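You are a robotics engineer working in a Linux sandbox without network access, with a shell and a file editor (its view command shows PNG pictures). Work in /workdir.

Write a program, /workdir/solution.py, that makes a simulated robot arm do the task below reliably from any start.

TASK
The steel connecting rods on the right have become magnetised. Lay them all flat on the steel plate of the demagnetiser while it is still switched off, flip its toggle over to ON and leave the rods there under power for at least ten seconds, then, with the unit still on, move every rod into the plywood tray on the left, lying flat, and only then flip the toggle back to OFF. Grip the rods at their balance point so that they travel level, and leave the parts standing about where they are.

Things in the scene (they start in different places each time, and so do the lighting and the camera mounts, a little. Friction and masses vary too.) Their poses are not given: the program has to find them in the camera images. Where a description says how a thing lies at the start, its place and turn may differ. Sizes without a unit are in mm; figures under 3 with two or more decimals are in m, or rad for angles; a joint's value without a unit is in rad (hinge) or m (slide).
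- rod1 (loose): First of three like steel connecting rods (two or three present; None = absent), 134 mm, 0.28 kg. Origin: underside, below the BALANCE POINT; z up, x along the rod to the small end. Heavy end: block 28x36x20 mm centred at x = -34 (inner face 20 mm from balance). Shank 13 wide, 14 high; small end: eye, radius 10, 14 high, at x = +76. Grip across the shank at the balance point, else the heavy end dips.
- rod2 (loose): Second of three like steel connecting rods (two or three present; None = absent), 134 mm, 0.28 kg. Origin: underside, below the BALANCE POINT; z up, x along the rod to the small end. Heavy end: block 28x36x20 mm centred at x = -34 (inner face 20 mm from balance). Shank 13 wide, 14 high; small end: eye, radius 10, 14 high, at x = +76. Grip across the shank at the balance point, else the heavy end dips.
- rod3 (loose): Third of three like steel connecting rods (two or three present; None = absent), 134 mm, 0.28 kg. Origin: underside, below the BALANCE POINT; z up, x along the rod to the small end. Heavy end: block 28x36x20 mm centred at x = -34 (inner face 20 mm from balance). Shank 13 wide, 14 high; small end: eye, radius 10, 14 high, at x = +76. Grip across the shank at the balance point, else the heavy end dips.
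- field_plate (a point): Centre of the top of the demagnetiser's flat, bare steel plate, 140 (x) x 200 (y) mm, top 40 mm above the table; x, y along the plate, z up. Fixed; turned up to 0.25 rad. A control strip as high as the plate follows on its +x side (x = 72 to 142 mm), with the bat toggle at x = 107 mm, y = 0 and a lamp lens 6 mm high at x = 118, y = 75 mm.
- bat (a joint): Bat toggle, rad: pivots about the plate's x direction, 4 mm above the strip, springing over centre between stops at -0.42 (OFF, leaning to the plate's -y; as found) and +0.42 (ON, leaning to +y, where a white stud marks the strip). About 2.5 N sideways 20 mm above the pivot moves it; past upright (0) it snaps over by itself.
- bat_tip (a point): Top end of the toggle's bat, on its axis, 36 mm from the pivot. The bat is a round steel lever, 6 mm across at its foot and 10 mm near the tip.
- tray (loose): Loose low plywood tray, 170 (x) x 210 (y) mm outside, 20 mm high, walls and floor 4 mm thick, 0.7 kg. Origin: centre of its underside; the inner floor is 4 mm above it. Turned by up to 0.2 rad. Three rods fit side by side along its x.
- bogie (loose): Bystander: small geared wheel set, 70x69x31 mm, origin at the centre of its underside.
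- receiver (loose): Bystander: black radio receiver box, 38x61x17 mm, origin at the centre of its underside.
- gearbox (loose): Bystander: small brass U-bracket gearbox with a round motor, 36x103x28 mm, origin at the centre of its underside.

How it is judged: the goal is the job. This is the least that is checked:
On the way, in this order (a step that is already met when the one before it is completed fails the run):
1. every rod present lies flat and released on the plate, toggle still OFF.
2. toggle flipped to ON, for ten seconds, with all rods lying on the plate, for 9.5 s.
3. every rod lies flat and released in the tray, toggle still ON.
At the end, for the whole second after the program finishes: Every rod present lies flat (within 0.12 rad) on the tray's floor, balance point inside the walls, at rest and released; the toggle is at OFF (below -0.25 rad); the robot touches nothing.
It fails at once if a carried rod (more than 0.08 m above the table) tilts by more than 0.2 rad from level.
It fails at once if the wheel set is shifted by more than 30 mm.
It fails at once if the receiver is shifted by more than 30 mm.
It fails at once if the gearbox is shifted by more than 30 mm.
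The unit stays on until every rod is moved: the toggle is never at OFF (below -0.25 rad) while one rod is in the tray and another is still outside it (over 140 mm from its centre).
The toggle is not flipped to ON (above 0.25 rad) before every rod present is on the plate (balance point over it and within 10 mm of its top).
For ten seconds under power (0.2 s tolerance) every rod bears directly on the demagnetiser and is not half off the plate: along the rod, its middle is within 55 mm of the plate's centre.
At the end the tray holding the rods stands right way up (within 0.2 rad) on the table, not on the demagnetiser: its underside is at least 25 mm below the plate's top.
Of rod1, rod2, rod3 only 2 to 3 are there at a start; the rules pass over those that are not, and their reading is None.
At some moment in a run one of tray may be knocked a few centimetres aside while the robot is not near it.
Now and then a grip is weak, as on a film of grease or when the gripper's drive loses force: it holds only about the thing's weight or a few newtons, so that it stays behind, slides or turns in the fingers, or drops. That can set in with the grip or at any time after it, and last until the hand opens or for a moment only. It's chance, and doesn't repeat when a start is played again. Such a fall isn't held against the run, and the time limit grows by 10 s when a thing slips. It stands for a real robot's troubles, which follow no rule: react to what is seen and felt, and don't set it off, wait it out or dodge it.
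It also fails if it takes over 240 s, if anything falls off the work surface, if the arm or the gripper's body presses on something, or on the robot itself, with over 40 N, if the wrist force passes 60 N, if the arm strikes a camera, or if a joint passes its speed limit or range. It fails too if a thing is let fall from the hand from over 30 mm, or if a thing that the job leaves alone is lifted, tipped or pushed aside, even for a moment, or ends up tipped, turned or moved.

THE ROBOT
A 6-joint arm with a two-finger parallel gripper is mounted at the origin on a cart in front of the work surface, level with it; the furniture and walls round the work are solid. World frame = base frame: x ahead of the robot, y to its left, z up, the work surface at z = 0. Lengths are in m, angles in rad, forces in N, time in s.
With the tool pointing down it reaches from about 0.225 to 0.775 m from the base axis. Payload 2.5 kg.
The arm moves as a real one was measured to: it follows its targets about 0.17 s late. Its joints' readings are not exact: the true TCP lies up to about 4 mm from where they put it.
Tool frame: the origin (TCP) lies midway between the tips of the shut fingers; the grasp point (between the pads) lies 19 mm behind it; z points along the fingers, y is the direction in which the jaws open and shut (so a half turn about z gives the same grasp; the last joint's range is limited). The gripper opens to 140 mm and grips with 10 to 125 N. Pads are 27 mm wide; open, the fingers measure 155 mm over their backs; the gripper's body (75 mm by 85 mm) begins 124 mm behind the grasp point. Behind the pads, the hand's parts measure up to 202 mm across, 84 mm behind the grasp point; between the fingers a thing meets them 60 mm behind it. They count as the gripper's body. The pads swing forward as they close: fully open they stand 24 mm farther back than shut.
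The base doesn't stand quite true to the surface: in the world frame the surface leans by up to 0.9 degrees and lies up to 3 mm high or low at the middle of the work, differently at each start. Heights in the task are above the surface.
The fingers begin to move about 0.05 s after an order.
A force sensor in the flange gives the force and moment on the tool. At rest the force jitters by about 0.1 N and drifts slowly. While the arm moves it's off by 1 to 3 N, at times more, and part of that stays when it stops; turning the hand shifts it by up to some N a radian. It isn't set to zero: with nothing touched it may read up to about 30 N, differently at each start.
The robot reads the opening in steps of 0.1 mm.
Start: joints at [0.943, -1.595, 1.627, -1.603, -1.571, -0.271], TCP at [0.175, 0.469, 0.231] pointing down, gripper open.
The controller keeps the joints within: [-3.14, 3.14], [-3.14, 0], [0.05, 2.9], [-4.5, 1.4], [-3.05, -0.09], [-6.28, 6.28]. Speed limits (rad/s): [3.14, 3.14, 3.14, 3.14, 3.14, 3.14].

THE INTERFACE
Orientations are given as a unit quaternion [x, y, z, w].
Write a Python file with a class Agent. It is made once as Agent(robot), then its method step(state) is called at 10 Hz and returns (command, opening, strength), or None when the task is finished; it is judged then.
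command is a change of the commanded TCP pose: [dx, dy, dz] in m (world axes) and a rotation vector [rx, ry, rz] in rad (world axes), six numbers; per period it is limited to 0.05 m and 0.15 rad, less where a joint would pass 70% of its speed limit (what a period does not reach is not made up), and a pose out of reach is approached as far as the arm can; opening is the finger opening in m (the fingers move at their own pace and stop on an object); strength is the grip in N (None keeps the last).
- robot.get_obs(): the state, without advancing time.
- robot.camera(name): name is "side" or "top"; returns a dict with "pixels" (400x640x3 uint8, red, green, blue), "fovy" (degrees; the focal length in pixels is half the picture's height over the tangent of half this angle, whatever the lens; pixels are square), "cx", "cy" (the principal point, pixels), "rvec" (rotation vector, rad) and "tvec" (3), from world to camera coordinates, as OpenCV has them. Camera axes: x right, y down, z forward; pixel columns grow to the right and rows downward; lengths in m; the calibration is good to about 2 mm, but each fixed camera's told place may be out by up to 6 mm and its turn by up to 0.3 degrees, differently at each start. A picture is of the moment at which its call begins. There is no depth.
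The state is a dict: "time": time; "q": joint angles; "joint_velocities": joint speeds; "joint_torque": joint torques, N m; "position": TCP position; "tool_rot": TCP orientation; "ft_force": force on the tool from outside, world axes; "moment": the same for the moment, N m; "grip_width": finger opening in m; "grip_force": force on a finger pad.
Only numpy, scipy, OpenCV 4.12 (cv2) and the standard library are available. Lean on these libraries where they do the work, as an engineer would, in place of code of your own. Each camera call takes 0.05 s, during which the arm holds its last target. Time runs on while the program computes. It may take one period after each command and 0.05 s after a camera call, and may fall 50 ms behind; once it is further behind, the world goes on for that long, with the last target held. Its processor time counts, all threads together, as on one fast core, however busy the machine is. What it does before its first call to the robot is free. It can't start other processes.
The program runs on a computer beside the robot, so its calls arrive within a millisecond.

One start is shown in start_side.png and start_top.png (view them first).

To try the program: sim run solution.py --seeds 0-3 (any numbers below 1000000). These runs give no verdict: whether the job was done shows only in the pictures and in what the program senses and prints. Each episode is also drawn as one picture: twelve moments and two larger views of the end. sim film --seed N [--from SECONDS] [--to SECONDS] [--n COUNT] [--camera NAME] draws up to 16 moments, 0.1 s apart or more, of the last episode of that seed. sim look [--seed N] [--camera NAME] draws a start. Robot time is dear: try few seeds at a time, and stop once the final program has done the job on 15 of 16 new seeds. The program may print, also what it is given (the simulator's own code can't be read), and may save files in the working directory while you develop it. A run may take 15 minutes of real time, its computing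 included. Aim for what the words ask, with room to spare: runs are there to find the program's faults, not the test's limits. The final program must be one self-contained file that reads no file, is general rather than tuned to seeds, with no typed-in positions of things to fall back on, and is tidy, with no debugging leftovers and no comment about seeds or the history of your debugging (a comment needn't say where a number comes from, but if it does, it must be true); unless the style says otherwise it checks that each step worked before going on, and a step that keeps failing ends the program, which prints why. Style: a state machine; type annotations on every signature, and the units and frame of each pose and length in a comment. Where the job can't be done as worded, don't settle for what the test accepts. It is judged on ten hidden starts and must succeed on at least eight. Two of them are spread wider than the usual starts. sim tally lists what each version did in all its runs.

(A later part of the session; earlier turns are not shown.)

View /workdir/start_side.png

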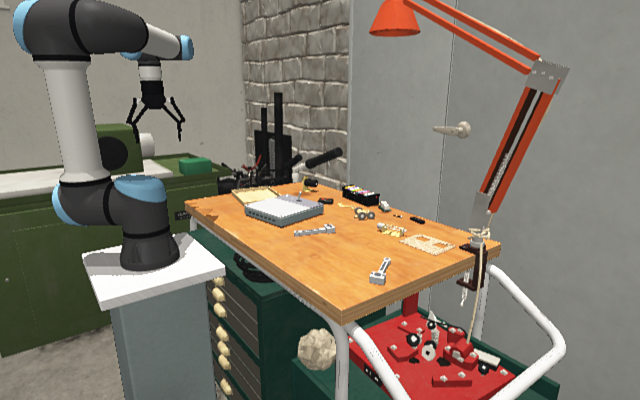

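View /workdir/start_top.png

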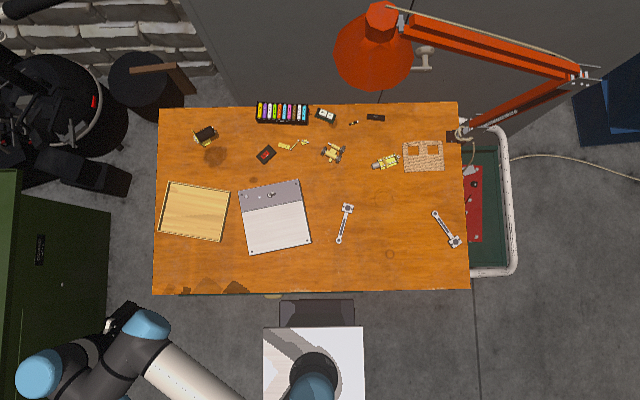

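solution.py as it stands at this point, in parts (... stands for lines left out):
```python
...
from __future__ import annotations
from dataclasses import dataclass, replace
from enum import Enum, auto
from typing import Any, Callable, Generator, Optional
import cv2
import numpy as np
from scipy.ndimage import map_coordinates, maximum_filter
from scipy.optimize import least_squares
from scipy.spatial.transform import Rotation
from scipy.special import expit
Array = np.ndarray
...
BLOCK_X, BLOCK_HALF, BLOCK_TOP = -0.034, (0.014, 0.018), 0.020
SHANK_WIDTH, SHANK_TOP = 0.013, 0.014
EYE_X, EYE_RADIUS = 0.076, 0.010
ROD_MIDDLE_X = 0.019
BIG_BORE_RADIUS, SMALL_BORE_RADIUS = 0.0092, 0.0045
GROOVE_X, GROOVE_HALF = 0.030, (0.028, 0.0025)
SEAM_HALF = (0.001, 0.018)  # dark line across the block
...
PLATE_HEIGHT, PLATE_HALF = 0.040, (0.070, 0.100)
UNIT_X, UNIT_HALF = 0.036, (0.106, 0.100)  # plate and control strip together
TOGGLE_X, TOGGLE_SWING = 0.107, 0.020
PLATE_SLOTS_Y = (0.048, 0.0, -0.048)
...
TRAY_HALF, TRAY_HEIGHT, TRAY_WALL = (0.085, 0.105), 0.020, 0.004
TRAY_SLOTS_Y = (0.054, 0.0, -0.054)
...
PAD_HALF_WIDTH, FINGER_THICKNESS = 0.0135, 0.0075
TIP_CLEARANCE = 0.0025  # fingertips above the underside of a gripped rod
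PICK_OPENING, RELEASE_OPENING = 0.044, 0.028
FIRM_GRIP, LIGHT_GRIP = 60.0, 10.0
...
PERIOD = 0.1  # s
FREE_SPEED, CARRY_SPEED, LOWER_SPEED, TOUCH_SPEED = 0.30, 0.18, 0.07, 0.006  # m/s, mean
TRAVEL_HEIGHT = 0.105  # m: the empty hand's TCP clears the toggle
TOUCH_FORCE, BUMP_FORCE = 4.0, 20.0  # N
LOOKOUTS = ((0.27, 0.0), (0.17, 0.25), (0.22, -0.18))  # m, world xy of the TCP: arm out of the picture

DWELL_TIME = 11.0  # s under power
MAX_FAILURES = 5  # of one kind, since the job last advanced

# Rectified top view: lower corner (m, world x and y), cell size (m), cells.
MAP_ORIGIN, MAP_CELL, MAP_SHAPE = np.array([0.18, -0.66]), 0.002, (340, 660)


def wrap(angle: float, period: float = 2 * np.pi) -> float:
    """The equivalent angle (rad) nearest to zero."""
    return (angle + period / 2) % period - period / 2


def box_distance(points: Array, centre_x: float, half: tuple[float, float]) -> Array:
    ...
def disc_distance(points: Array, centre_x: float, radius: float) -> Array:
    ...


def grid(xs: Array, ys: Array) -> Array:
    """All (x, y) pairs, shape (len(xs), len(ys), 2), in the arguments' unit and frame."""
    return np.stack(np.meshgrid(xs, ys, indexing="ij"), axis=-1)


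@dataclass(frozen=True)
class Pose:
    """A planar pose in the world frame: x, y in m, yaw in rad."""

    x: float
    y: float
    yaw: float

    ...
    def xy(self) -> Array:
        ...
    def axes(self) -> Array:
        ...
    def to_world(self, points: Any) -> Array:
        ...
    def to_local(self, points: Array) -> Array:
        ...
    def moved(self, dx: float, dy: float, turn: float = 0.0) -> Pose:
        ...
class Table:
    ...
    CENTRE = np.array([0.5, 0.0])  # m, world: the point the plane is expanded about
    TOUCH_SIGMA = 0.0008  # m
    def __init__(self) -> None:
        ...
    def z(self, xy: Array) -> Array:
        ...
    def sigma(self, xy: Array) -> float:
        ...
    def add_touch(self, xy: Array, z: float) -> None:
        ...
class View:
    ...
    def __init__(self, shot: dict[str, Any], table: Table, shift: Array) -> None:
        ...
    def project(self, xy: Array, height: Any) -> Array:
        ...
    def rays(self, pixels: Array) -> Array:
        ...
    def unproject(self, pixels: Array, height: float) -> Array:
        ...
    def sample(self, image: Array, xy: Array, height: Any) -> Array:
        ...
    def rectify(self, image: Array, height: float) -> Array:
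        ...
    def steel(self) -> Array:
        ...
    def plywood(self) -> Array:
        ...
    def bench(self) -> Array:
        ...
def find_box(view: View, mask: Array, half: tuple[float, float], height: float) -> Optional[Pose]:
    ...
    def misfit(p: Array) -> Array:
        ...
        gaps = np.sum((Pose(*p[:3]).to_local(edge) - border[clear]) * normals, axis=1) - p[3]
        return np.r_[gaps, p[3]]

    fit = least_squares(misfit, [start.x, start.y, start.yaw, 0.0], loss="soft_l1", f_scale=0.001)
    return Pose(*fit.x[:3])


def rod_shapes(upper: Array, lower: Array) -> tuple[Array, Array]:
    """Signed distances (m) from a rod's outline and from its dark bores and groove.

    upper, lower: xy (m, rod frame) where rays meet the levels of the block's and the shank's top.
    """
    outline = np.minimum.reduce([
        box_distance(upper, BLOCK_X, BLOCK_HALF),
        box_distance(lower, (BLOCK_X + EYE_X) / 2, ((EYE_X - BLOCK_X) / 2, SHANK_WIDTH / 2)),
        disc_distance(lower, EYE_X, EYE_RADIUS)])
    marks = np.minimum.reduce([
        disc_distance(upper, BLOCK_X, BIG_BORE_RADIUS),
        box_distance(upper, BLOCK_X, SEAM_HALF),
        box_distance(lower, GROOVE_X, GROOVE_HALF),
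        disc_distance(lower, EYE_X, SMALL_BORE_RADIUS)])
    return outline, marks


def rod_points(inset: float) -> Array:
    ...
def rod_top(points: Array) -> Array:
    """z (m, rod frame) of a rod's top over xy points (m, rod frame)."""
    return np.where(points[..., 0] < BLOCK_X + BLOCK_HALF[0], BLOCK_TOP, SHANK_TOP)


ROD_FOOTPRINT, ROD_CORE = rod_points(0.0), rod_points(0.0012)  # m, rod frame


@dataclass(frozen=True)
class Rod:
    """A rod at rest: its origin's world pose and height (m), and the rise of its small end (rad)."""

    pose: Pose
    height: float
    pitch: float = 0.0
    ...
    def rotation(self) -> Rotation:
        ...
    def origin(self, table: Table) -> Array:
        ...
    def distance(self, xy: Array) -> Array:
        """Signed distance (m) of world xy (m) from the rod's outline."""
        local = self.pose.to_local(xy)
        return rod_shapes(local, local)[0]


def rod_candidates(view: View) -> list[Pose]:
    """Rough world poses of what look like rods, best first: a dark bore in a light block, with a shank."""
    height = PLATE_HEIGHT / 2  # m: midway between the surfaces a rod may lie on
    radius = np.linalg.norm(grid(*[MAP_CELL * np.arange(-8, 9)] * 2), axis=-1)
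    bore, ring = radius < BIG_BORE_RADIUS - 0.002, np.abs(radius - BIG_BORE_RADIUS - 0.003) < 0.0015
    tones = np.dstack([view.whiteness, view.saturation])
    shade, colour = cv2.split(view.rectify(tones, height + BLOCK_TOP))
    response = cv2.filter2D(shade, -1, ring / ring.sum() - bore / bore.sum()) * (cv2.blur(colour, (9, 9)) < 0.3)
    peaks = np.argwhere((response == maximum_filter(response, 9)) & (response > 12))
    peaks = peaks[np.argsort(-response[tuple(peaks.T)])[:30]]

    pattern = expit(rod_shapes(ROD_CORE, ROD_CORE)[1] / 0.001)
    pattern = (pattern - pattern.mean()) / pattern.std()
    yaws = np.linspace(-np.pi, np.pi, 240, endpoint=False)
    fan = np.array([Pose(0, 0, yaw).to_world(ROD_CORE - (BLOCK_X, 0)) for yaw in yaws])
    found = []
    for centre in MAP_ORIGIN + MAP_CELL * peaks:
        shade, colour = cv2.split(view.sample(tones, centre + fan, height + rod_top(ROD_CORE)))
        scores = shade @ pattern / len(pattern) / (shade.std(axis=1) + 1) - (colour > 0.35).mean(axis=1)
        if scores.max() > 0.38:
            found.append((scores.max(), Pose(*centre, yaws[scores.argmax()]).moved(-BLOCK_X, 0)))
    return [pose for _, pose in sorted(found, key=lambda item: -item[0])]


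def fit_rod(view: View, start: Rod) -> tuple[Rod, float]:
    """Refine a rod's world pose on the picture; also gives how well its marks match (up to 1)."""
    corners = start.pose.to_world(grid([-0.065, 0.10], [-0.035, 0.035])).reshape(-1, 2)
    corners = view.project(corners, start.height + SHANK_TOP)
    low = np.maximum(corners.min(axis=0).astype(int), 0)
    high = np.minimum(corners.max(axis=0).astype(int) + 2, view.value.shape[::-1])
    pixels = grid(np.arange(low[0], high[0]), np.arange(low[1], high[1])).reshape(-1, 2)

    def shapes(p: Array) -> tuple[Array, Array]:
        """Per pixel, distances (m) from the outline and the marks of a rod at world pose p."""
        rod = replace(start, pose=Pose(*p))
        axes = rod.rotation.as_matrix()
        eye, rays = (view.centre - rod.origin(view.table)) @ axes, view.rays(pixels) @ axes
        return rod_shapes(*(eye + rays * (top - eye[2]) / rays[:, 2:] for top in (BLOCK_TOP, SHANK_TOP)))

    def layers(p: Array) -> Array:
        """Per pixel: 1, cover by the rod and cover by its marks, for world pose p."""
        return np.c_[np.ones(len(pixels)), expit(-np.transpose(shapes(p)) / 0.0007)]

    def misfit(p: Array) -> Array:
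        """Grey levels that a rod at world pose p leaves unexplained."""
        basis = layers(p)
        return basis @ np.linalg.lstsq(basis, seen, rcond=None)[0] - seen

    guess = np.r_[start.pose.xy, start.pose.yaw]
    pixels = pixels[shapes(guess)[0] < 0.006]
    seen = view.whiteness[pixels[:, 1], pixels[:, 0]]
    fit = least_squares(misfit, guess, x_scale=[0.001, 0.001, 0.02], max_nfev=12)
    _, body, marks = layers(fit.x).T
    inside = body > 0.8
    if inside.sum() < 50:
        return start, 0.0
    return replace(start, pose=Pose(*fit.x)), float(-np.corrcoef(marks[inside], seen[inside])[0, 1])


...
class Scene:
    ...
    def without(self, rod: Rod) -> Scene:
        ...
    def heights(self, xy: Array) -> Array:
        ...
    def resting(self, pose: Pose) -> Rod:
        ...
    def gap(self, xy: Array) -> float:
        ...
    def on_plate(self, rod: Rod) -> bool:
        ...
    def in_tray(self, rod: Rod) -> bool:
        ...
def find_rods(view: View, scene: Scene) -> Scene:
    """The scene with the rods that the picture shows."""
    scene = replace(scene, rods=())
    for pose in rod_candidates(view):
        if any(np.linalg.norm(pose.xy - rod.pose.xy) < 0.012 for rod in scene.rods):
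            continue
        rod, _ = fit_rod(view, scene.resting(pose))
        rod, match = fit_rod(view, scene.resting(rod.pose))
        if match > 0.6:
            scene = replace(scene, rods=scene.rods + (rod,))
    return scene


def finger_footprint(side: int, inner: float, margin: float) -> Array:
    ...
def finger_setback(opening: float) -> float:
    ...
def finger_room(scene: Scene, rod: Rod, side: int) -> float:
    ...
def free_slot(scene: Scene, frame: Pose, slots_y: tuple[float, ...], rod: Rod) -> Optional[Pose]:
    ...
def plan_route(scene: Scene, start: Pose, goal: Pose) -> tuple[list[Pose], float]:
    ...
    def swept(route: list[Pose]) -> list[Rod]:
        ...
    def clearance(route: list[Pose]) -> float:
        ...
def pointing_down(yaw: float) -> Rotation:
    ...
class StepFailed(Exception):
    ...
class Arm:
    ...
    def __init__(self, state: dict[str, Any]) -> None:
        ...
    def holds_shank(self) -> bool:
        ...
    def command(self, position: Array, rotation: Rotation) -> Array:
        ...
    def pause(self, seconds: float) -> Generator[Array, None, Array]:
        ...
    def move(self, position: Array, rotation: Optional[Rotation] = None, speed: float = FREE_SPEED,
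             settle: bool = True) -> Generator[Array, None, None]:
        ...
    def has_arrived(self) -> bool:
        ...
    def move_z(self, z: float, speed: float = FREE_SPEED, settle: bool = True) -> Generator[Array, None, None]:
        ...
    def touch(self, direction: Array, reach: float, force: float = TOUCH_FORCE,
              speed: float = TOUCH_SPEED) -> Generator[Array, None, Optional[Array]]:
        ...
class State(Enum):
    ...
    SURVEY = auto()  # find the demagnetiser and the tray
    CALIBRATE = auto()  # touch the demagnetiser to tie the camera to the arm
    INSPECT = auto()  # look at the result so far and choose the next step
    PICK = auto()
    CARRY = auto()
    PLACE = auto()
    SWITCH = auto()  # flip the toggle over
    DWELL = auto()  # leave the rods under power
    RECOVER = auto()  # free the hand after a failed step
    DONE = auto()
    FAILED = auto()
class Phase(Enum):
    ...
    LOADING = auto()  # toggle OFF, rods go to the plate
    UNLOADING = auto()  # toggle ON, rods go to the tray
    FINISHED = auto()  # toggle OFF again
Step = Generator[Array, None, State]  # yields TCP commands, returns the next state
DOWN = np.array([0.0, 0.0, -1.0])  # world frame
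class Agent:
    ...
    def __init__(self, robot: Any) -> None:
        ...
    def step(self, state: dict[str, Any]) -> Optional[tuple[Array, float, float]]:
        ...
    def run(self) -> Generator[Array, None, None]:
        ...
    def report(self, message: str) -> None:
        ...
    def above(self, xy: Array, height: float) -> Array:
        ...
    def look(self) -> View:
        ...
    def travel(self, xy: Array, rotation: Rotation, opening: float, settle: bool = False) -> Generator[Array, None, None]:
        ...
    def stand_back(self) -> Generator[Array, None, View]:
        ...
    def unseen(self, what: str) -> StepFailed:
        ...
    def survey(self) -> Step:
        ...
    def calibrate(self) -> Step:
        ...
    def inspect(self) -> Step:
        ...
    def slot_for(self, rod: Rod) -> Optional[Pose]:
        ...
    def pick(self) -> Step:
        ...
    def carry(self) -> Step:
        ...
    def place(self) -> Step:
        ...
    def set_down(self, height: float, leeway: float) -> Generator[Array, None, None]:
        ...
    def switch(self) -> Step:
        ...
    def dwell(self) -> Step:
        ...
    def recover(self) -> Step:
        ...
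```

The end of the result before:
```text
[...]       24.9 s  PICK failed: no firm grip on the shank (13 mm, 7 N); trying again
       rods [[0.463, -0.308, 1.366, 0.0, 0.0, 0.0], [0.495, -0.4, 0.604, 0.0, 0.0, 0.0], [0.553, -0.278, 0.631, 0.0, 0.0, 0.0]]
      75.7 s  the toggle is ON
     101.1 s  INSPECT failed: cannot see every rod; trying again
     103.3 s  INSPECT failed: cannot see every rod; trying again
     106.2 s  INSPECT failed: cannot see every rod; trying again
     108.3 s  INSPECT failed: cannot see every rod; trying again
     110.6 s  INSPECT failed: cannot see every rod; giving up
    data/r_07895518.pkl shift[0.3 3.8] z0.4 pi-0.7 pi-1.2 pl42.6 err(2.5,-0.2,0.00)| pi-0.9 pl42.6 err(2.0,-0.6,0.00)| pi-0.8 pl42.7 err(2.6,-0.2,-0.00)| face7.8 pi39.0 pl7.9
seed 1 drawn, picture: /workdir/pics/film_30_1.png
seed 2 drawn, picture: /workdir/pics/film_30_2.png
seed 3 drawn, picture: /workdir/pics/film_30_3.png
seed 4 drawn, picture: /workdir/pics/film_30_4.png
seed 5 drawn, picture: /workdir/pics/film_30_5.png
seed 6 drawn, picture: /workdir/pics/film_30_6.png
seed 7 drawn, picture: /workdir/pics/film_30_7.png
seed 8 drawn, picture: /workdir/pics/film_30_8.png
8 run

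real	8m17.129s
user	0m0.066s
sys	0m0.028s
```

```bash
cd /workdir; cat > rv.py <<'E'
from solution import *
import pickle,sys
np.set_printoptions(suppress=True,precision=1,linewidth=200)
def load(n): return pickle.load(open(f'data/{n}.pkl','rb'))
def view(sh):
    t=Table();t.plane=sh[3];return View(sh[2],t,sh[4]),sh[5] and Scene(Pose(*sh[5][0]),Pose(*sh[5][1]))
def crop(v,xy,h=.03,w=.25,res=.0008): return v.sample(v.rgb,xy-grid(np.arange(-.16,.16,res),np.arange(-w,w,res)),h).astype('u1')[...,::-1]
def tile(a,n,f='pics/a.png'):
    a=a+[a[0]*0]*(-len(a)%n);cv2.imwrite(f,np.vstack([np.hstack(a[i:i+n]) for i in range(0,len(a),n)]))
def dump(n,t0,t1):
    for t,p,s in load(n)[0]:
        if t0<=s['time']<=t1: print('%.1f'%s['time'],t,s['position']*1e3,s['ft_force'],s['moment']*1e3,round(s['grip_width']*1e3,1),round(s['grip_force'],1))
E
cat > t3.py <<'E'
from rv import *
a=[]
for i in(1,3,4,5,6,8):
    v,sc=view(load(f'run{i}')[1][-5]);a.append(crop(v,(sc.plate.xy+sc.tray.xy)/2))
    for p in rod_candidates(v):
        r,m=fit_rod(v,sc.resting(p));print(i,p.xy*1e3,r.pose.xy*1e3,r.height,r.pitch,round(m,2))
tile(a,3)
dump('run3',70.5,72.5)
E
python3 t3.py
```

View /workdir/pics/a.png

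```text
1 [488.  406.9] [481.1 405.6] 0.004 0.0 -0.35
1 [391.3  93.1] [392.3  91.2] 0.04 0.0 0.91
1 [460.8 131.3] [460.5 130.5] 0.04 0.0 0.38
1 [ 371.7 -632.6] [ 376.8 -640.3] 0.0 0.0 0.33
3 [470.   92.2] [468.6  89.9] 0.04 0.0 0.85
3 [470.2 410.4] [464.5 409.2] 0.004 0.0 -0.37
3 [524.7  94.9] [524.   93.3] 0.04 0.0 0.37
3 [ 789.8 -523.6] [ 792.8 -520.8] 0.0 0.0 0.19
3 [437.8 117. ] [437.5 115.1] 0.04 0.0 0.35
4 [554.9  -0.1] [552.9  -0.2] 0.04 0.0 0.91
4 [461.6 317.3] [456.9 313.8] 0.004 0.0 -0.25
4 [511.3  23.1] [509.3  21.7] 0.04 0.0 0.38
5 [535.4 411.8] [530.6 411.4] 0.004 0.0 -0.25
5 [477.8 112.4] [477.6 109.8] 0.04 0.0 0.91
5 [557.4 125. ] [554.4 123.1] 0.04 0.0 0.41
5 [475.4 138.7] [475.6 136. ] 0.04 0.0 0.37
5 [ 785.8 -521.6] [ 788.3 -518.4] 0.0 0.0 0.19
5 [477.4 102.2] [476.  108.4] 0.04 0.0 0.64
5 [550.  104.2] [548.4 102.4] 0.04 0.0 0.36
6 [476.   90.2] [474.  89.] 0.04 0.0 0.93
6 [444.1 471.3] [440.9 465.9] 0.004 0.0 -0.1
6 [ 363.3 -636.6] [ 363.3 -640. ] 0.0 0.0 0.28
8 [421.7 -37.6] [421.5 -36.6] 0.04 0.0 0.92
8 [413.7  10.4] [414.1  10.6] 0.04 0.0 0.93
8 [447.6 440.7] [454.4 438.2] 0.004 0.0 -0.36
8 [ 789.8 -521.6] [ 793.1 -522.1] 0.0 0.0 0.28
8 [501.   -9.3] [498.1  -8.2] 0.04 0.0 0.39
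8 [491.9  38.1] [490.   38.4] 0.04 0.0 0.37
8 [432.7  -2.4] [432.2  -0.9] 0.04 0.0 0.35
70.6 pick [468.4 138.3  37.1] [ 2.8 -0.9  0.4] [ -5.5 -59.1  -4.4] 44.0 0.0
70.7 pick [468.4 138.3  36.5] [ 1.6 -0.8  4.7] [ 75.3 439.9  34.4] 44.0 2.4
70.8 pick [468.5 138.3  36.5] [-1.6 -1.7 10.5] [   9.  1439.2  109.7] 44.0 4.9
70.9 pick [468.4 138.3  36.7] [ 2.7 -1.1  0.4] [ -0.6 -41.   -0.2] 44.0 0.0
71.0 pick [468.5 138.3  37. ] [ 2.8 -0.8  0.6] [-14.4 -52.6 -15.3] 44.0 0.0
71.1 pick [468.4 138.3  37.2] [ 3.3 -1.1  0.2] [ -9.6 -47.2  -7.5] 44.0 0.0
71.2 pick [468.4 138.3  38.1] [ 3.4 -1.1  0.5] [ -0.2 -79.3  -3.3] 44.0 0.0
71.3 pick [468.5 138.3  39.3] [ 3.1 -1.3  0.2] [-11.7 -49.6  -6.4] 44.0 0.0
71.4 pick [468.5 138.3  39.9] [ 2.7 -1.2 -0.5] [-16.6 -54.7  -8.7] 34.1 0.0
71.5 pick [468.5 138.4  40.2] [ 0.6 -1.8 10.6] [  8.  750.  -30.3] 10.1 44.5
71.6 pick [468.7 138.4  40.4] [ 3.4 -1.   2.4] [ 159.  -183.4  -11.6] 9.1 61.4
71.7 pick [468.7 138.4  40.4] [ 3.5 -0.8  2.3] [ 164.6 -217.1   -1. ] 9.1 61.4
71.8 pick [468.7 138.4  40.4] [ 3.7 -1.4  1.9] [ 157.2 -231.2   16.3] 9.1 61.4
71.9 carry [468.7 138.4  40.4] [ 3.2 -1.1  2.3] [ 149.4 -230.4   -1.6] 9.1 61.4
72.0 carry [468.4 138.3  40.6] [ 2.4 -1.8 -4.1] [-11.7 -38.1   0.5] 9.1 60.8
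72.1 carry [468.1 138.3  43.1] [ 2.4 -1.8 -3.4] [-38.2 -49.1 -14.9] 9.1 60.5
72.2 carry [468.3 138.3  48.9] [ 3.7 -1.1 -2.9] [  0.7 -38.2  -4.9] 11.1 23.9
72.3 recover [468.6 138.6  54.2] [ 2.7 -1.2 -0.1] [-52.8 -49.5  -8.5] 0.4 0.0
72.4 recover [468.6 140.   56.6] [ 2.8 -0.8  0.4] [ -7.1 -30.2  -0.9] 0.0 0.0
72.5 recover [468.5 141.   57.3] [ 2.8 -1.   0.1] [ -2.4 -32.8  12.6] 0.0 0.0
```

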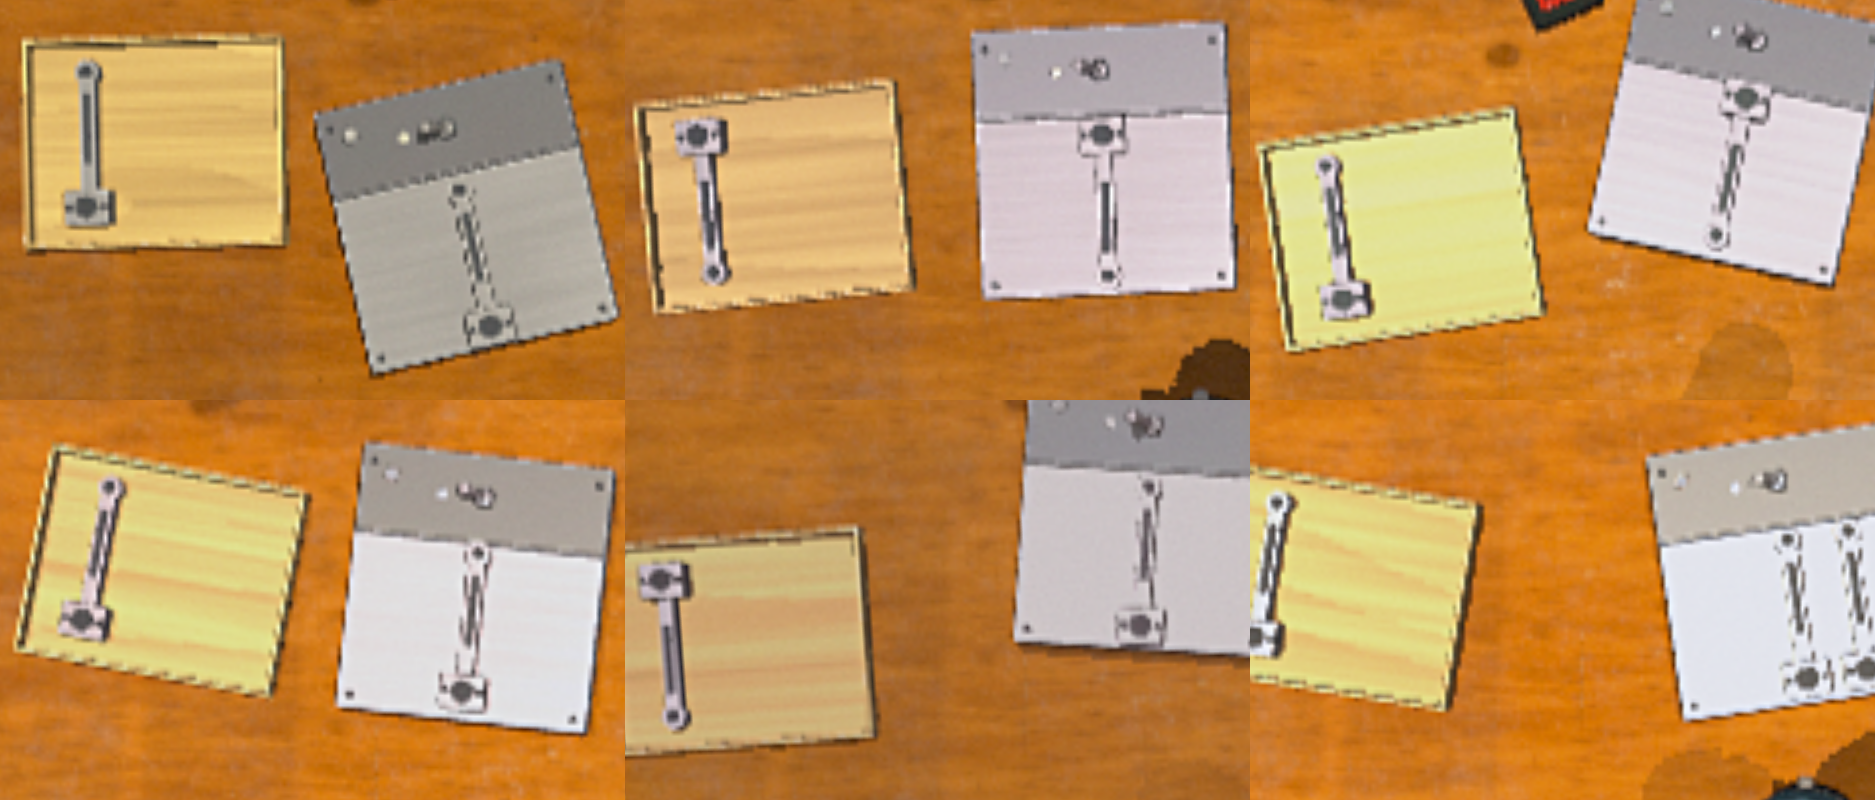

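```bash
cd /workdir; python3 - <<'E'
s=open('solution.py').read()
a=s.index("def rod_shapes(");b=s.index("@dataclass(frozen=True)\nclass Rod:")
s=s[:a]+'''def rod_outline(points: Array) -> Array:
    """Signed distance (m) of xy points (m, rod frame) from a rod's outline."""
    return np.minimum.reduce([
        box_distance(points, BLOCK_X, BLOCK_HALF),
        box_distance(points, (BLOCK_X + EYE_X) / 2, ((EYE_X - BLOCK_X) / 2, SHANK_WIDTH / 2)),
        disc_distance(points, EYE_X, EYE_RADIUS)])


def rod_marks(points: Array) -> Array:
    """Signed distance (m) of xy points (m, rod frame) from the dark bores, seam and groove on a rod's top."""
    return np.minimum.reduce([
        disc_distance(points, BLOCK_X, BIG_BORE_RADIUS),
        box_distance(points, BLOCK_X, SEAM_HALF),
        box_distance(points, GROOVE_X, GROOVE_HALF),
        disc_distance(points, EYE_X, SMALL_BORE_RADIUS)])


def rod_points(inset: float) -> Array:
    """Grid of xy points (m, rod frame) filling a rod's outline less an inset (m)."""
    points = grid(np.arange(-0.047, 0.086, 0.0015), np.arange(-0.0175, 0.018, 0.00125)).reshape(-1, 2)
    return points[rod_outline(points) < -inset]


def rod_top(points: Array) -> Array:
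    """z (m, rod frame) of a rod's top over xy points (m, rod frame)."""
    return np.where(points[..., 0] < BLOCK_X + BLOCK_HALF[0], BLOCK_TOP, SHANK_TOP)


def standardised(values: Array) -> Array:
    """The values with zero mean and unit spread along their last axis."""
    return (values - values.mean(axis=-1, keepdims=True)) / (values.std(axis=-1, keepdims=True) + 1e-6)


ROD_FOOTPRINT, ROD_CORE = rod_points(0.0), rod_points(0.0012)  # m, rod frame
ROD_PATTERN = standardised(expit(rod_marks(ROD_CORE) / 0.0008))  # lightness over ROD_CORE


'''+s[b:]
s=s.replace('''        local = self.pose.to_local(xy)
        return rod_shapes(local, local)[0]
''','''        return rod_outline(self.pose.to_local(xy))
''')
s=s.replace('''    pattern = expit(rod_shapes(ROD_CORE, ROD_CORE)[1] / 0.001)
    pattern = (pattern - pattern.mean()) / pattern.std()
''','').replace("shade @ pattern / len(pattern) / (shade.std(axis=1) + 1) - (colour > 0.35).mean(axis=1)","np.mean(standardised(shade) * ROD_PATTERN - (colour > 0.35), axis=1)")
a=s.index("def fit_rod(");b=s.index("@dataclass(frozen=True)\nclass Scene:")
s=s[:a]+'''def fit_rod(view: View, start: Rod) -> tuple[Rod, float]:
    """Refine a rod's world pose on the marks on its top; also gives how well they match (up to 1)."""
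    face = np.c_[ROD_CORE, rod_top(ROD_CORE)]  # m, rod frame

    def seen(p: Array) -> Array:
        """Standardised lightness of the picture over the top of a rod at world pose p."""
        points = replace(start, pose=Pose(*p)).rotation.apply(face)
        pixels = view.project(p[:2] + points[:, :2], start.height + points[:, 2])
        return standardised(map_coordinates(view.whiteness, pixels.T[::-1], float, order=1))

    fit = least_squares(lambda p: seen(p) - ROD_PATTERN, np.r_[start.pose.xy, start.pose.yaw],
                        x_scale=[0.001, 0.001, 0.02], max_nfev=15)
    return replace(start, pose=Pose(*fit.x)), float(np.mean(seen(fit.x) * ROD_PATTERN))


'''+s[b:]
s=s.replace('''        if any(np.linalg.norm(pose.xy - rod.pose.xy) < 0.012 for rod in scene.rods):
            continue
        rod, _ = fit_rod(view, scene.resting(pose))
        rod, match = fit_rod(view, scene.resting(rod.pose))
        if match > 0.6:
''','''        rod = Rod(pose, SEARCH_HEIGHT)
        for _ in range(3):
            rested = scene.resting(rod.pose)
            pixel = view.project(rod.pose.xy[None], rod.height + SHANK_TOP)
            xy = view.unproject(pixel, rested.height + SHANK_TOP)[0]
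            rod, match = fit_rod(view, replace(rested, pose=Pose(*xy, rod.pose.yaw)))
        if match > 0.6 and scene.gap(rod.pose.to_world([(BLOCK_X, 0)])) > -0.008:
''')
s=s.replace("    height = PLATE_HEIGHT / 2  # m: midway between the surfaces a rod may lie on\n","").replace("tones, height + BLOCK_TOP","tones, SEARCH_HEIGHT + BLOCK_TOP").replace("fan, height + rod_top","fan, SEARCH_HEIGHT + rod_top")
s=s.replace("(340, 660)\n","(340, 660)\nSEARCH_HEIGHT = PLATE_HEIGHT / 2  # m: midway between the surfaces a rod may lie on\n")
open('solution.py','w').write(s)
E
cat > t3.py <<'E'
from rv import *
import solution
f=solution.fit_rod;ms=[]
def g(*a):
    r=f(*a);ms.append(round(r[1],2));return r
solution.fit_rod=g
for i in range(9):
    o=[]
    for sh in load(f'run{i}')[1]:
        v,sc=view(sh)
        if sh[1]=='inspect':
            ms.clear();n=len(find_rods(v,sc).rods);o.append((n,sorted(ms[2::3])[::-1][n-1:n+1]))
        if sh[1]=='carry':
            t=find_box(v,v.plywood(),TRAY_HALF,TRAY_HEIGHT);o.append(t and ('T',(t.xy-sc.tray.xy)*1e3,round(float(t.yaw-sc.tray.yaw),3)))
    print(i,*o)
a=[]
for i in (0,2,1,4,6):
    for sh in load(f'run{i}')[1]:
        if sh[1]=='carry': v,sc=view(sh);a.append(crop(v,sc.tray.xy))
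tile(a,3)
l=load('run5')[0];t=[s['time'] for g,p,s in l if g=='carry'][0];dump('run5',t-.8,t+7)
E
python3 t3.py
```

View /workdir/pics/a.png

```text
0 (3, [0.83, 0.44]) (3, [0.84, 0.44]) (3, [0.88, 0.44]) (3, [0.92, 0.44]) (3, [0.91, 0.44]) ('T', array([ 0.4, -0.1]), -0.001) (3, [0.88, 0.43]) ('T', array([ 0.7, -0.4]), 0.002) (3, [0.88, 0.42]) None (3, [0.88]) (3, [0.88, 0.44])
1 (2, [0.81, 0.4]) (2, [0.81]) (2, [0.89, 0.44]) (2, [0.89, 0.44]) ('T', array([ 0.8, -0.4]), -0.001) (2, [0.91, 0.44]) (2, [0.91, 0.5]) (2, [0.91, 0.49]) (2, [0.91, 0.44]) (2, [0.91, 0.49])
2 (3, [0.86, 0.46]) (3, [0.85, 0.46]) (3, [0.84, 0.46]) (3, [0.86, 0.52]) (3, [0.86, 0.54]) (3, [0.91, 0.54]) (3, [0.91, 0.54]) ('T', array([-0.5, -0.7]), 0.004) (3, [0.86, 0.54]) ('T', array([  46.2, -606.6]), 0.129) ('T', array([-46.2, 606.6]), -0.129) None (3, [0.86, 0.51]) ('T', array([0.1, 0.2]), -0.0) (3, [0.86, 0.46]) (3, [0.86, 0.46])
3 (2, [0.85, 0.43]) (2, [0.86, 0.47]) (2, [0.86, 0.47]) (2, [0.86, 0.47]) (2, [0.87, 0.47]) ('T', array([-0.1,  0.4]), 0.001) (2, [0.87, 0.43]) (2, [0.87, 0.43]) (2, [0.87, 0.43]) (2, [0.87, 0.42]) (2, [0.87, 0.46])
4 (2, [0.85, 0.43]) (2, [0.85, 0.43]) (2, [0.89, 0.45]) (2, [0.89, 0.44]) ('T', array([0.2, 0. ]), 0.001) (2, [0.88, 0.42]) (2, [0.88, 0.42]) (2, [0.88, 0.42]) (2, [0.88, 0.42]) (2, [0.88, 0.42])
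5 (2, [0.85, 0.45]) (2, [0.86, 0.46]) (2, [0.88, 0.45]) (2, [0.88, 0.46]) ('T', array([ 0.4, -0.4]), 0.002) (2, [0.88, 0.46]) (2, [0.88, 0.46]) (2, [0.88, 0.46]) (2, [0.88, 0.46]) (2, [0.88, 0.46])
6 (2, [0.89, 0.4]) (2, [0.91, 0.44]) (2, [0.91, 0.45]) (2, [0.91, 0.45]) ('T', array([-0.1, -0.7]), 0.002) (2, [0.87, 0.4]) (2, [0.87, 0.39]) (2, [0.87, 0.39]) (2, [0.87, 0.39]) (2, [0.87, 0.44])
7 (2, [0.88, 0.45]) (2, [0.89, 0.46]) (2, [0.86, 0.45]) (2, [0.86, 0.46]) (2, [0.86, 0.45]) ('T', array([-0.6, -0.4]), 0.003) (2, [0.89, 0.45]) (2, [0.88, 0.45]) (2, [0.88, 0.45]) (2, [0.88, 0.45]) (2, [0.88, 0.45])
8 (3, [0.87, 0.45]) (3, [0.88, 0.5]) (3, [0.87, 0.45]) (3, [0.89, 0.45]) (3, [0.92, 0.46]) (3, [0.92, 0.45]) ('T', array([ 1. , -0.1]), -0.001) (3, [0.9, 0.45]) (3, [0.9, 0.45]) (3, [0.9, 0.46]) (3, [0.9, 0.46]) (3, [0.9, 0.46])
24.4 pick [ 550.7 -238.4   -3.2] [  3.6 -10.7  -1.4] [-688.6 -210.9 -310.7] 44.0 0.0
24.5 pick [ 550.7 -238.4   -2.3] [ 3.7 -9.9 -1.9] [-663.6 -219.5 -313.7] 44.0 0.0
24.6 pick [ 550.7 -238.4   -1.1] [  3.8 -10.   -2.2] [-654.7 -208.8 -299.2] 44.0 0.0
24.7 pick [ 550.7 -238.4   -0.5] [  3.8 -10.   -2.1] [-684.1 -204.5 -302.7] 34.1 0.0
24.8 pick [ 550.8 -238.5   -0.1] [ 3.5 -9.5  4.5] [-443.4  -42.4 -340.5] 10.1 44.0
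24.9 pick [ 550.9 -238.6    0.1] [  4.2 -10.8   0.7] [-873.4 -239.7 -309.1] 9.1 61.9
25.0 pick [ 550.9 -238.6    0.1] [  4.3 -10.1   0.5] [-889.4 -260.7 -304.6] 9.1 61.9
25.1 pick [ 550.9 -238.6    0.1] [  4.1 -10.8   0.7] [-899.9 -294.  -310.1] 9.1 61.9
25.2 carry [ 550.9 -238.6    0.1] [  4.  -10.3   0.4] [-879.8 -284.2 -290.3] 9.1 61.9
25.3 carry [ 550.8 -238.5    0.1] [ 4.3 -9.7 -2.4] [-738.6 -349.8 -304.4] 9.1 61.5
25.4 carry [ 550.5 -238.2    1.1] [ 4.2 -9.3 -4.6] [-615.8 -224.2 -307.4] 9.1 61.3
25.5 carry [ 550.4 -238.2    4.8] [ 4.5 -9.4 -4.9] [-642.2 -238.  -307.1] 9.1 61.3
25.6 carry [ 550.5 -238.2   11. ] [ 4.4 -9.2 -4.2] [-623.6 -232.4 -325.5] 9.1 61.3
25.7 carry [ 550.5 -238.3   19.1] [ 5.  -9.3 -4. ] [-640.6 -240.5 -304.7] 9.1 61.3
25.8 carry [ 550.6 -238.3   28.2] [ 4.1 -9.5 -4. ] [-661.4 -222.4 -304.3] 9.1 61.3
25.9 carry [ 550.6 -238.3   37.3] [ 4.3 -9.4 -4. ] [-634.1 -213.1 -311.7] 9.1 61.3
26.0 carry [ 550.7 -238.4   45.5] [ 4.4 -9.9 -3.8] [-648.3 -249.4 -331.3] 9.1 61.3
26.1 carry [ 550.7 -238.4   51.9] [ 3.4 -9.9 -2.7] [-636.2 -227.2 -309.8] 11.3 27.2
26.2 carry [ 550.6 -238.1   55.7] [  3.5 -10.   -3.4] [-680.3 -251.9 -311.1] 8.5 65.5
26.3 carry [ 549.5 -235.7   57.1] [  4.2 -10.4  -4.3] [-776.5 -276.  -326.9] 8.5 65.5
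26.4 carry [ 546.9 -229.    57.7] [ 5.1 -9.7 -3.9] [-755.6 -348.4 -319.9] 8.5 65.5
26.5 carry [ 542.4 -217.4   57.9] [  4.7 -10.4  -5.4] [-766.8 -274.9 -284.3] 8.5 65.5
26.6 carry [ 536.2 -201.4   58.2] [  5.3 -10.1  -4. ] [-779.2 -312.8 -298.4] 8.5 65.5
26.7 carry [ 528.6 -181.9   58.4] [ 5.  -8.9 -2.4] [-681.7 -307.9 -263.7] 8.5 65.5
26.8 carry [ 520.  -159.8   58.7] [ 5.2 -9.3 -4.3] [-674.2 -309.2 -230.6] 8.5 65.5
26.9 carry [ 510.8 -136.1   58.9] [ 5.2 -8.5 -4.3] [-604.1 -274.4 -174.8] 8.5 65.5
27.0 carry [ 501.2 -111.8   59.2] [ 3.9 -8.8 -4.1] [-594.1 -277.  -126. ] 8.5 65.5
27.1 carry [491.8 -88.   59.4] [ 5.9 -9.6 -4.7] [-521.1 -294.7 -131.6] 8.5 65.5
27.2 carry [483.  -65.7  59.5] [ 3.9 -8.1 -3.1] [-502.4 -242.4  -53.7] 8.5 65.5
27.3 carry [475.  -45.9  59.7] [ 3.3 -6.8 -4.2] [-458.  -207.7  -26.3] 8.5 65.5
27.4 carry [468.4 -29.6  59.8] [ 3.5 -7.2 -4.6] [-425.4 -223.4   -7.2] 8.5 65.5
27.5 carry [463.6 -17.8  59.8] [ 4.6 -7.3 -3.8] [-402.6 -225.9   20. ] 8.5 65.5
27.6 carry [460.9 -10.7  59.9] [ 4.4 -7.8 -3.1] [-496.7 -248.6  -12.5] 8.5 65.5
27.7 carry [460.2  -4.8  59.9] [ 3.2 -9.3 -3. ] [-655.3 -207.9   41.1] 8.5 65.5
27.8 carry [461.    4.9  59.9] [ 3.6 -9.3 -3.4] [-717.9 -249.    21.4] 8.5 65.5
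27.9 carry [462.7  20.1  60. ] [ 3.2 -8.9 -4.6] [-692.5 -220.    44.5] 8.5 65.5
28.0 carry [465.2  39.8  60.2] [ 4.6 -8.1 -2.6] [-601.8 -235.7   21.8] 8.5 65.5
28.1 carry [468.   62.6  60.3] [ 2.1 -8.4 -2.8] [-555.9 -256.6   27.9] 8.5 65.5
28.2 carry [470.9  86.5  60.5] [ 3.2 -8.  -3.9] [-516.7 -249.    37.5] 8.5 65.5
28.3 carry [473.6 109.6  60.7] [ 4.  -6.2 -3.9] [-428.5 -295.2    4.5] 8.5 65.5
28.4 carry [475.8 129.8  60.8] [ 3.3 -7.3 -3.4] [-348.2 -231.2   42.4] 8.5 65.5
28.5 carry [477.5 145.2  60.9] [ 3.3 -6.9 -4.3] [-348.8 -269.4   30.7] 8.5 65.5
28.6 carry [478.4 154.3  61. ] [ 3.4 -6.2 -3.3] [-312.6 -250.5   34.7] 8.5 65.5
28.7 carry [478.7 157.9  60.9] [ 2.9 -7.3 -3.7] [-445.6 -236.1   42.4] 8.5 65.5
28.8 place [478.8 159.   60.9] [ 3.1 -8.1 -3.6] [-497.1 -258.7   17.9] 8.5 65.5
28.9 place [478.9 159.4  60.8] [ 3.7 -8.3 -3.2] [-523.9 -262.    31.5] 8.5 65.5
29.0 place [478.9 159.5  59.5] [ 3.4 -7.9 -3.5] [-504.6 -230.    29.2] 8.5 65.5
29.1 place [478.8 159.5  57.8] [ 4.2 -8.4 -4.4] [-531.9 -262.3   26.1] 8.5 65.5
29.2 place [478.8 159.5  56.9] [ 3.6 -8.  -3.6] [-515.4 -250.7    3.8] 8.5 65.5
29.3 place [478.9 159.5  56.6] [ 4.1 -7.9 -3.4] [-504.3 -266.4   13.6] 8.5 65.5
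29.4 place [478.9 159.5  56.5] [ 3.9 -7.4 -3.2] [-489.6 -250.3   19.6] 8.5 65.5
29.5 place [478.9 159.5  56.4] [ 3.8 -7.9 -3.9] [-494.  -250.6   29.8] 8.5 65.5
29.6 place [478.9 159.5  56. ] [ 3.6 -8.  -3.1] [-492.8 -240.8   15.2] 8.5 65.5
29.7 place [478.9 159.5  55.3] [ 3.2 -7.8 -3.3] [-503.2 -241.5   33.9] 8.5 65.5
29.8 place [478.9 159.5  54.5] [ 2.8 -8.1 -3.8] [-495.7 -205.4   51.1] 8.5 65.5
29.9 place [478.9 159.5  53.7] [ 2.9 -8.2 -3.2] [-495.4 -196.1   39.3] 8.5 65.5
30.0 place [478.9 159.5  52.9] [ 3.6 -8.4 -3.4] [-499.5 -205.6   50.5] 8.5 65.5
30.1 place [478.9 159.5  52.1] [ 3.7 -8.  -2.8] [-474.2 -255.4   28.8] 8.5 65.5
30.2 place [478.9 159.5  51.3] [ 3.9 -8.1 -3.4] [-487.5 -264.6   21.1] 8.5 65.5
30.3 place [478.9 159.5  50.5] [ 3.7 -7.7 -2.4] [-472.8 -244.4   27.3] 8.5 65.5
30.4 place [479.  159.5  49.9] [ 3.4 -6.7 -0.8] [-455.9 -313.     5.6] 8.5 65.7
30.5 place [479.2 159.5  49.2] [ 3.3 -7.1  1.6] [-483.3 -325.6  -20.2] 8.5 65.9
30.6 place [479.3 159.5  48.8] [ 3.4 -7.2  2.5] [-490.9 -341.8  -23.8] 8.5 66.1
30.7 place [479.3 159.5  49.3] [ 3.9 -7.3  0.9] [-493.9 -436.2  -21.4] 8.5 65.9
30.8 place [479.3 159.5  49.7] [ 4.6 -7.2 -0.8] [-510.9 -659.3    9.9] 8.5 65.7
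30.9 place [479.3 159.5  49.8] [ 4.3 -6.9 -1.1] [-515.3 -625.4   12. ] 8.5 65.7
31.0 place [479.3 159.5  49.9] [ 4.6 -7.2 -1.8] [-524.4 -632.9    3.4] 8.5 65.7
31.1 place [479.3 159.5  49.8] [ 4.3 -7.9 -1.3] [-511.7 -569.5  -10.3] 8.5 65.7
31.2 place [479.3 159.5  49.5] [ 3.2 -7.5 -0.2] [-498.  -315.2    2.4] 8.5 65.8
31.3 place [479.3 159.5  49.1] [ 2.6 -7.9  1.4] [-545.7 -292.4   14. ] 8.5 66.0
31.4 place [479.4 159.6  48.6] [ 2.7 -7.9  3.1] [-511.6 -310.3    9.9] 8.5 66.1
31.5 place [479.5 159.6  48.2] [ 2.2 -8.   4.1] [-560.9 -308.8   -0.8] 8.5 66.3
31.6 place [479.8 159.6  47.9] [ 0.2 -8.4 13. ] [-622.3  285.3   25. ] 8.5 67.1
31.7 place [480.1 159.6  47.9] [-0.5 -8.7 12.9] [-601.5  322.1   18.9] 8.5 67.1
31.8 place [480.1 159.6  48.3] [ 2.7 -8.3  3.4] [-526.9 -558.4   44.9] 8.5 66.2
31.9 place [480.2 159.6  48.7] [ 3.  -7.8  2.1] [-521.3 -556.8   48.8] 8.5 66.1
32.0 place [480.1 159.6  48.7] [ 4.4 -7.6 -1.1] [-532.4 -279.5   21.6] 18.4 0.0
32.1 place [479.8 159.6  48.5] [ 3.7 -8.  -1.2] [-538.8 -252.4   31. ] 27.9 0.0
32.2 place [479.8 159.6  48.5] [ 3.4 -8.3 -1.1] [-535.  -248.9   23.6] 28.1 0.0
```

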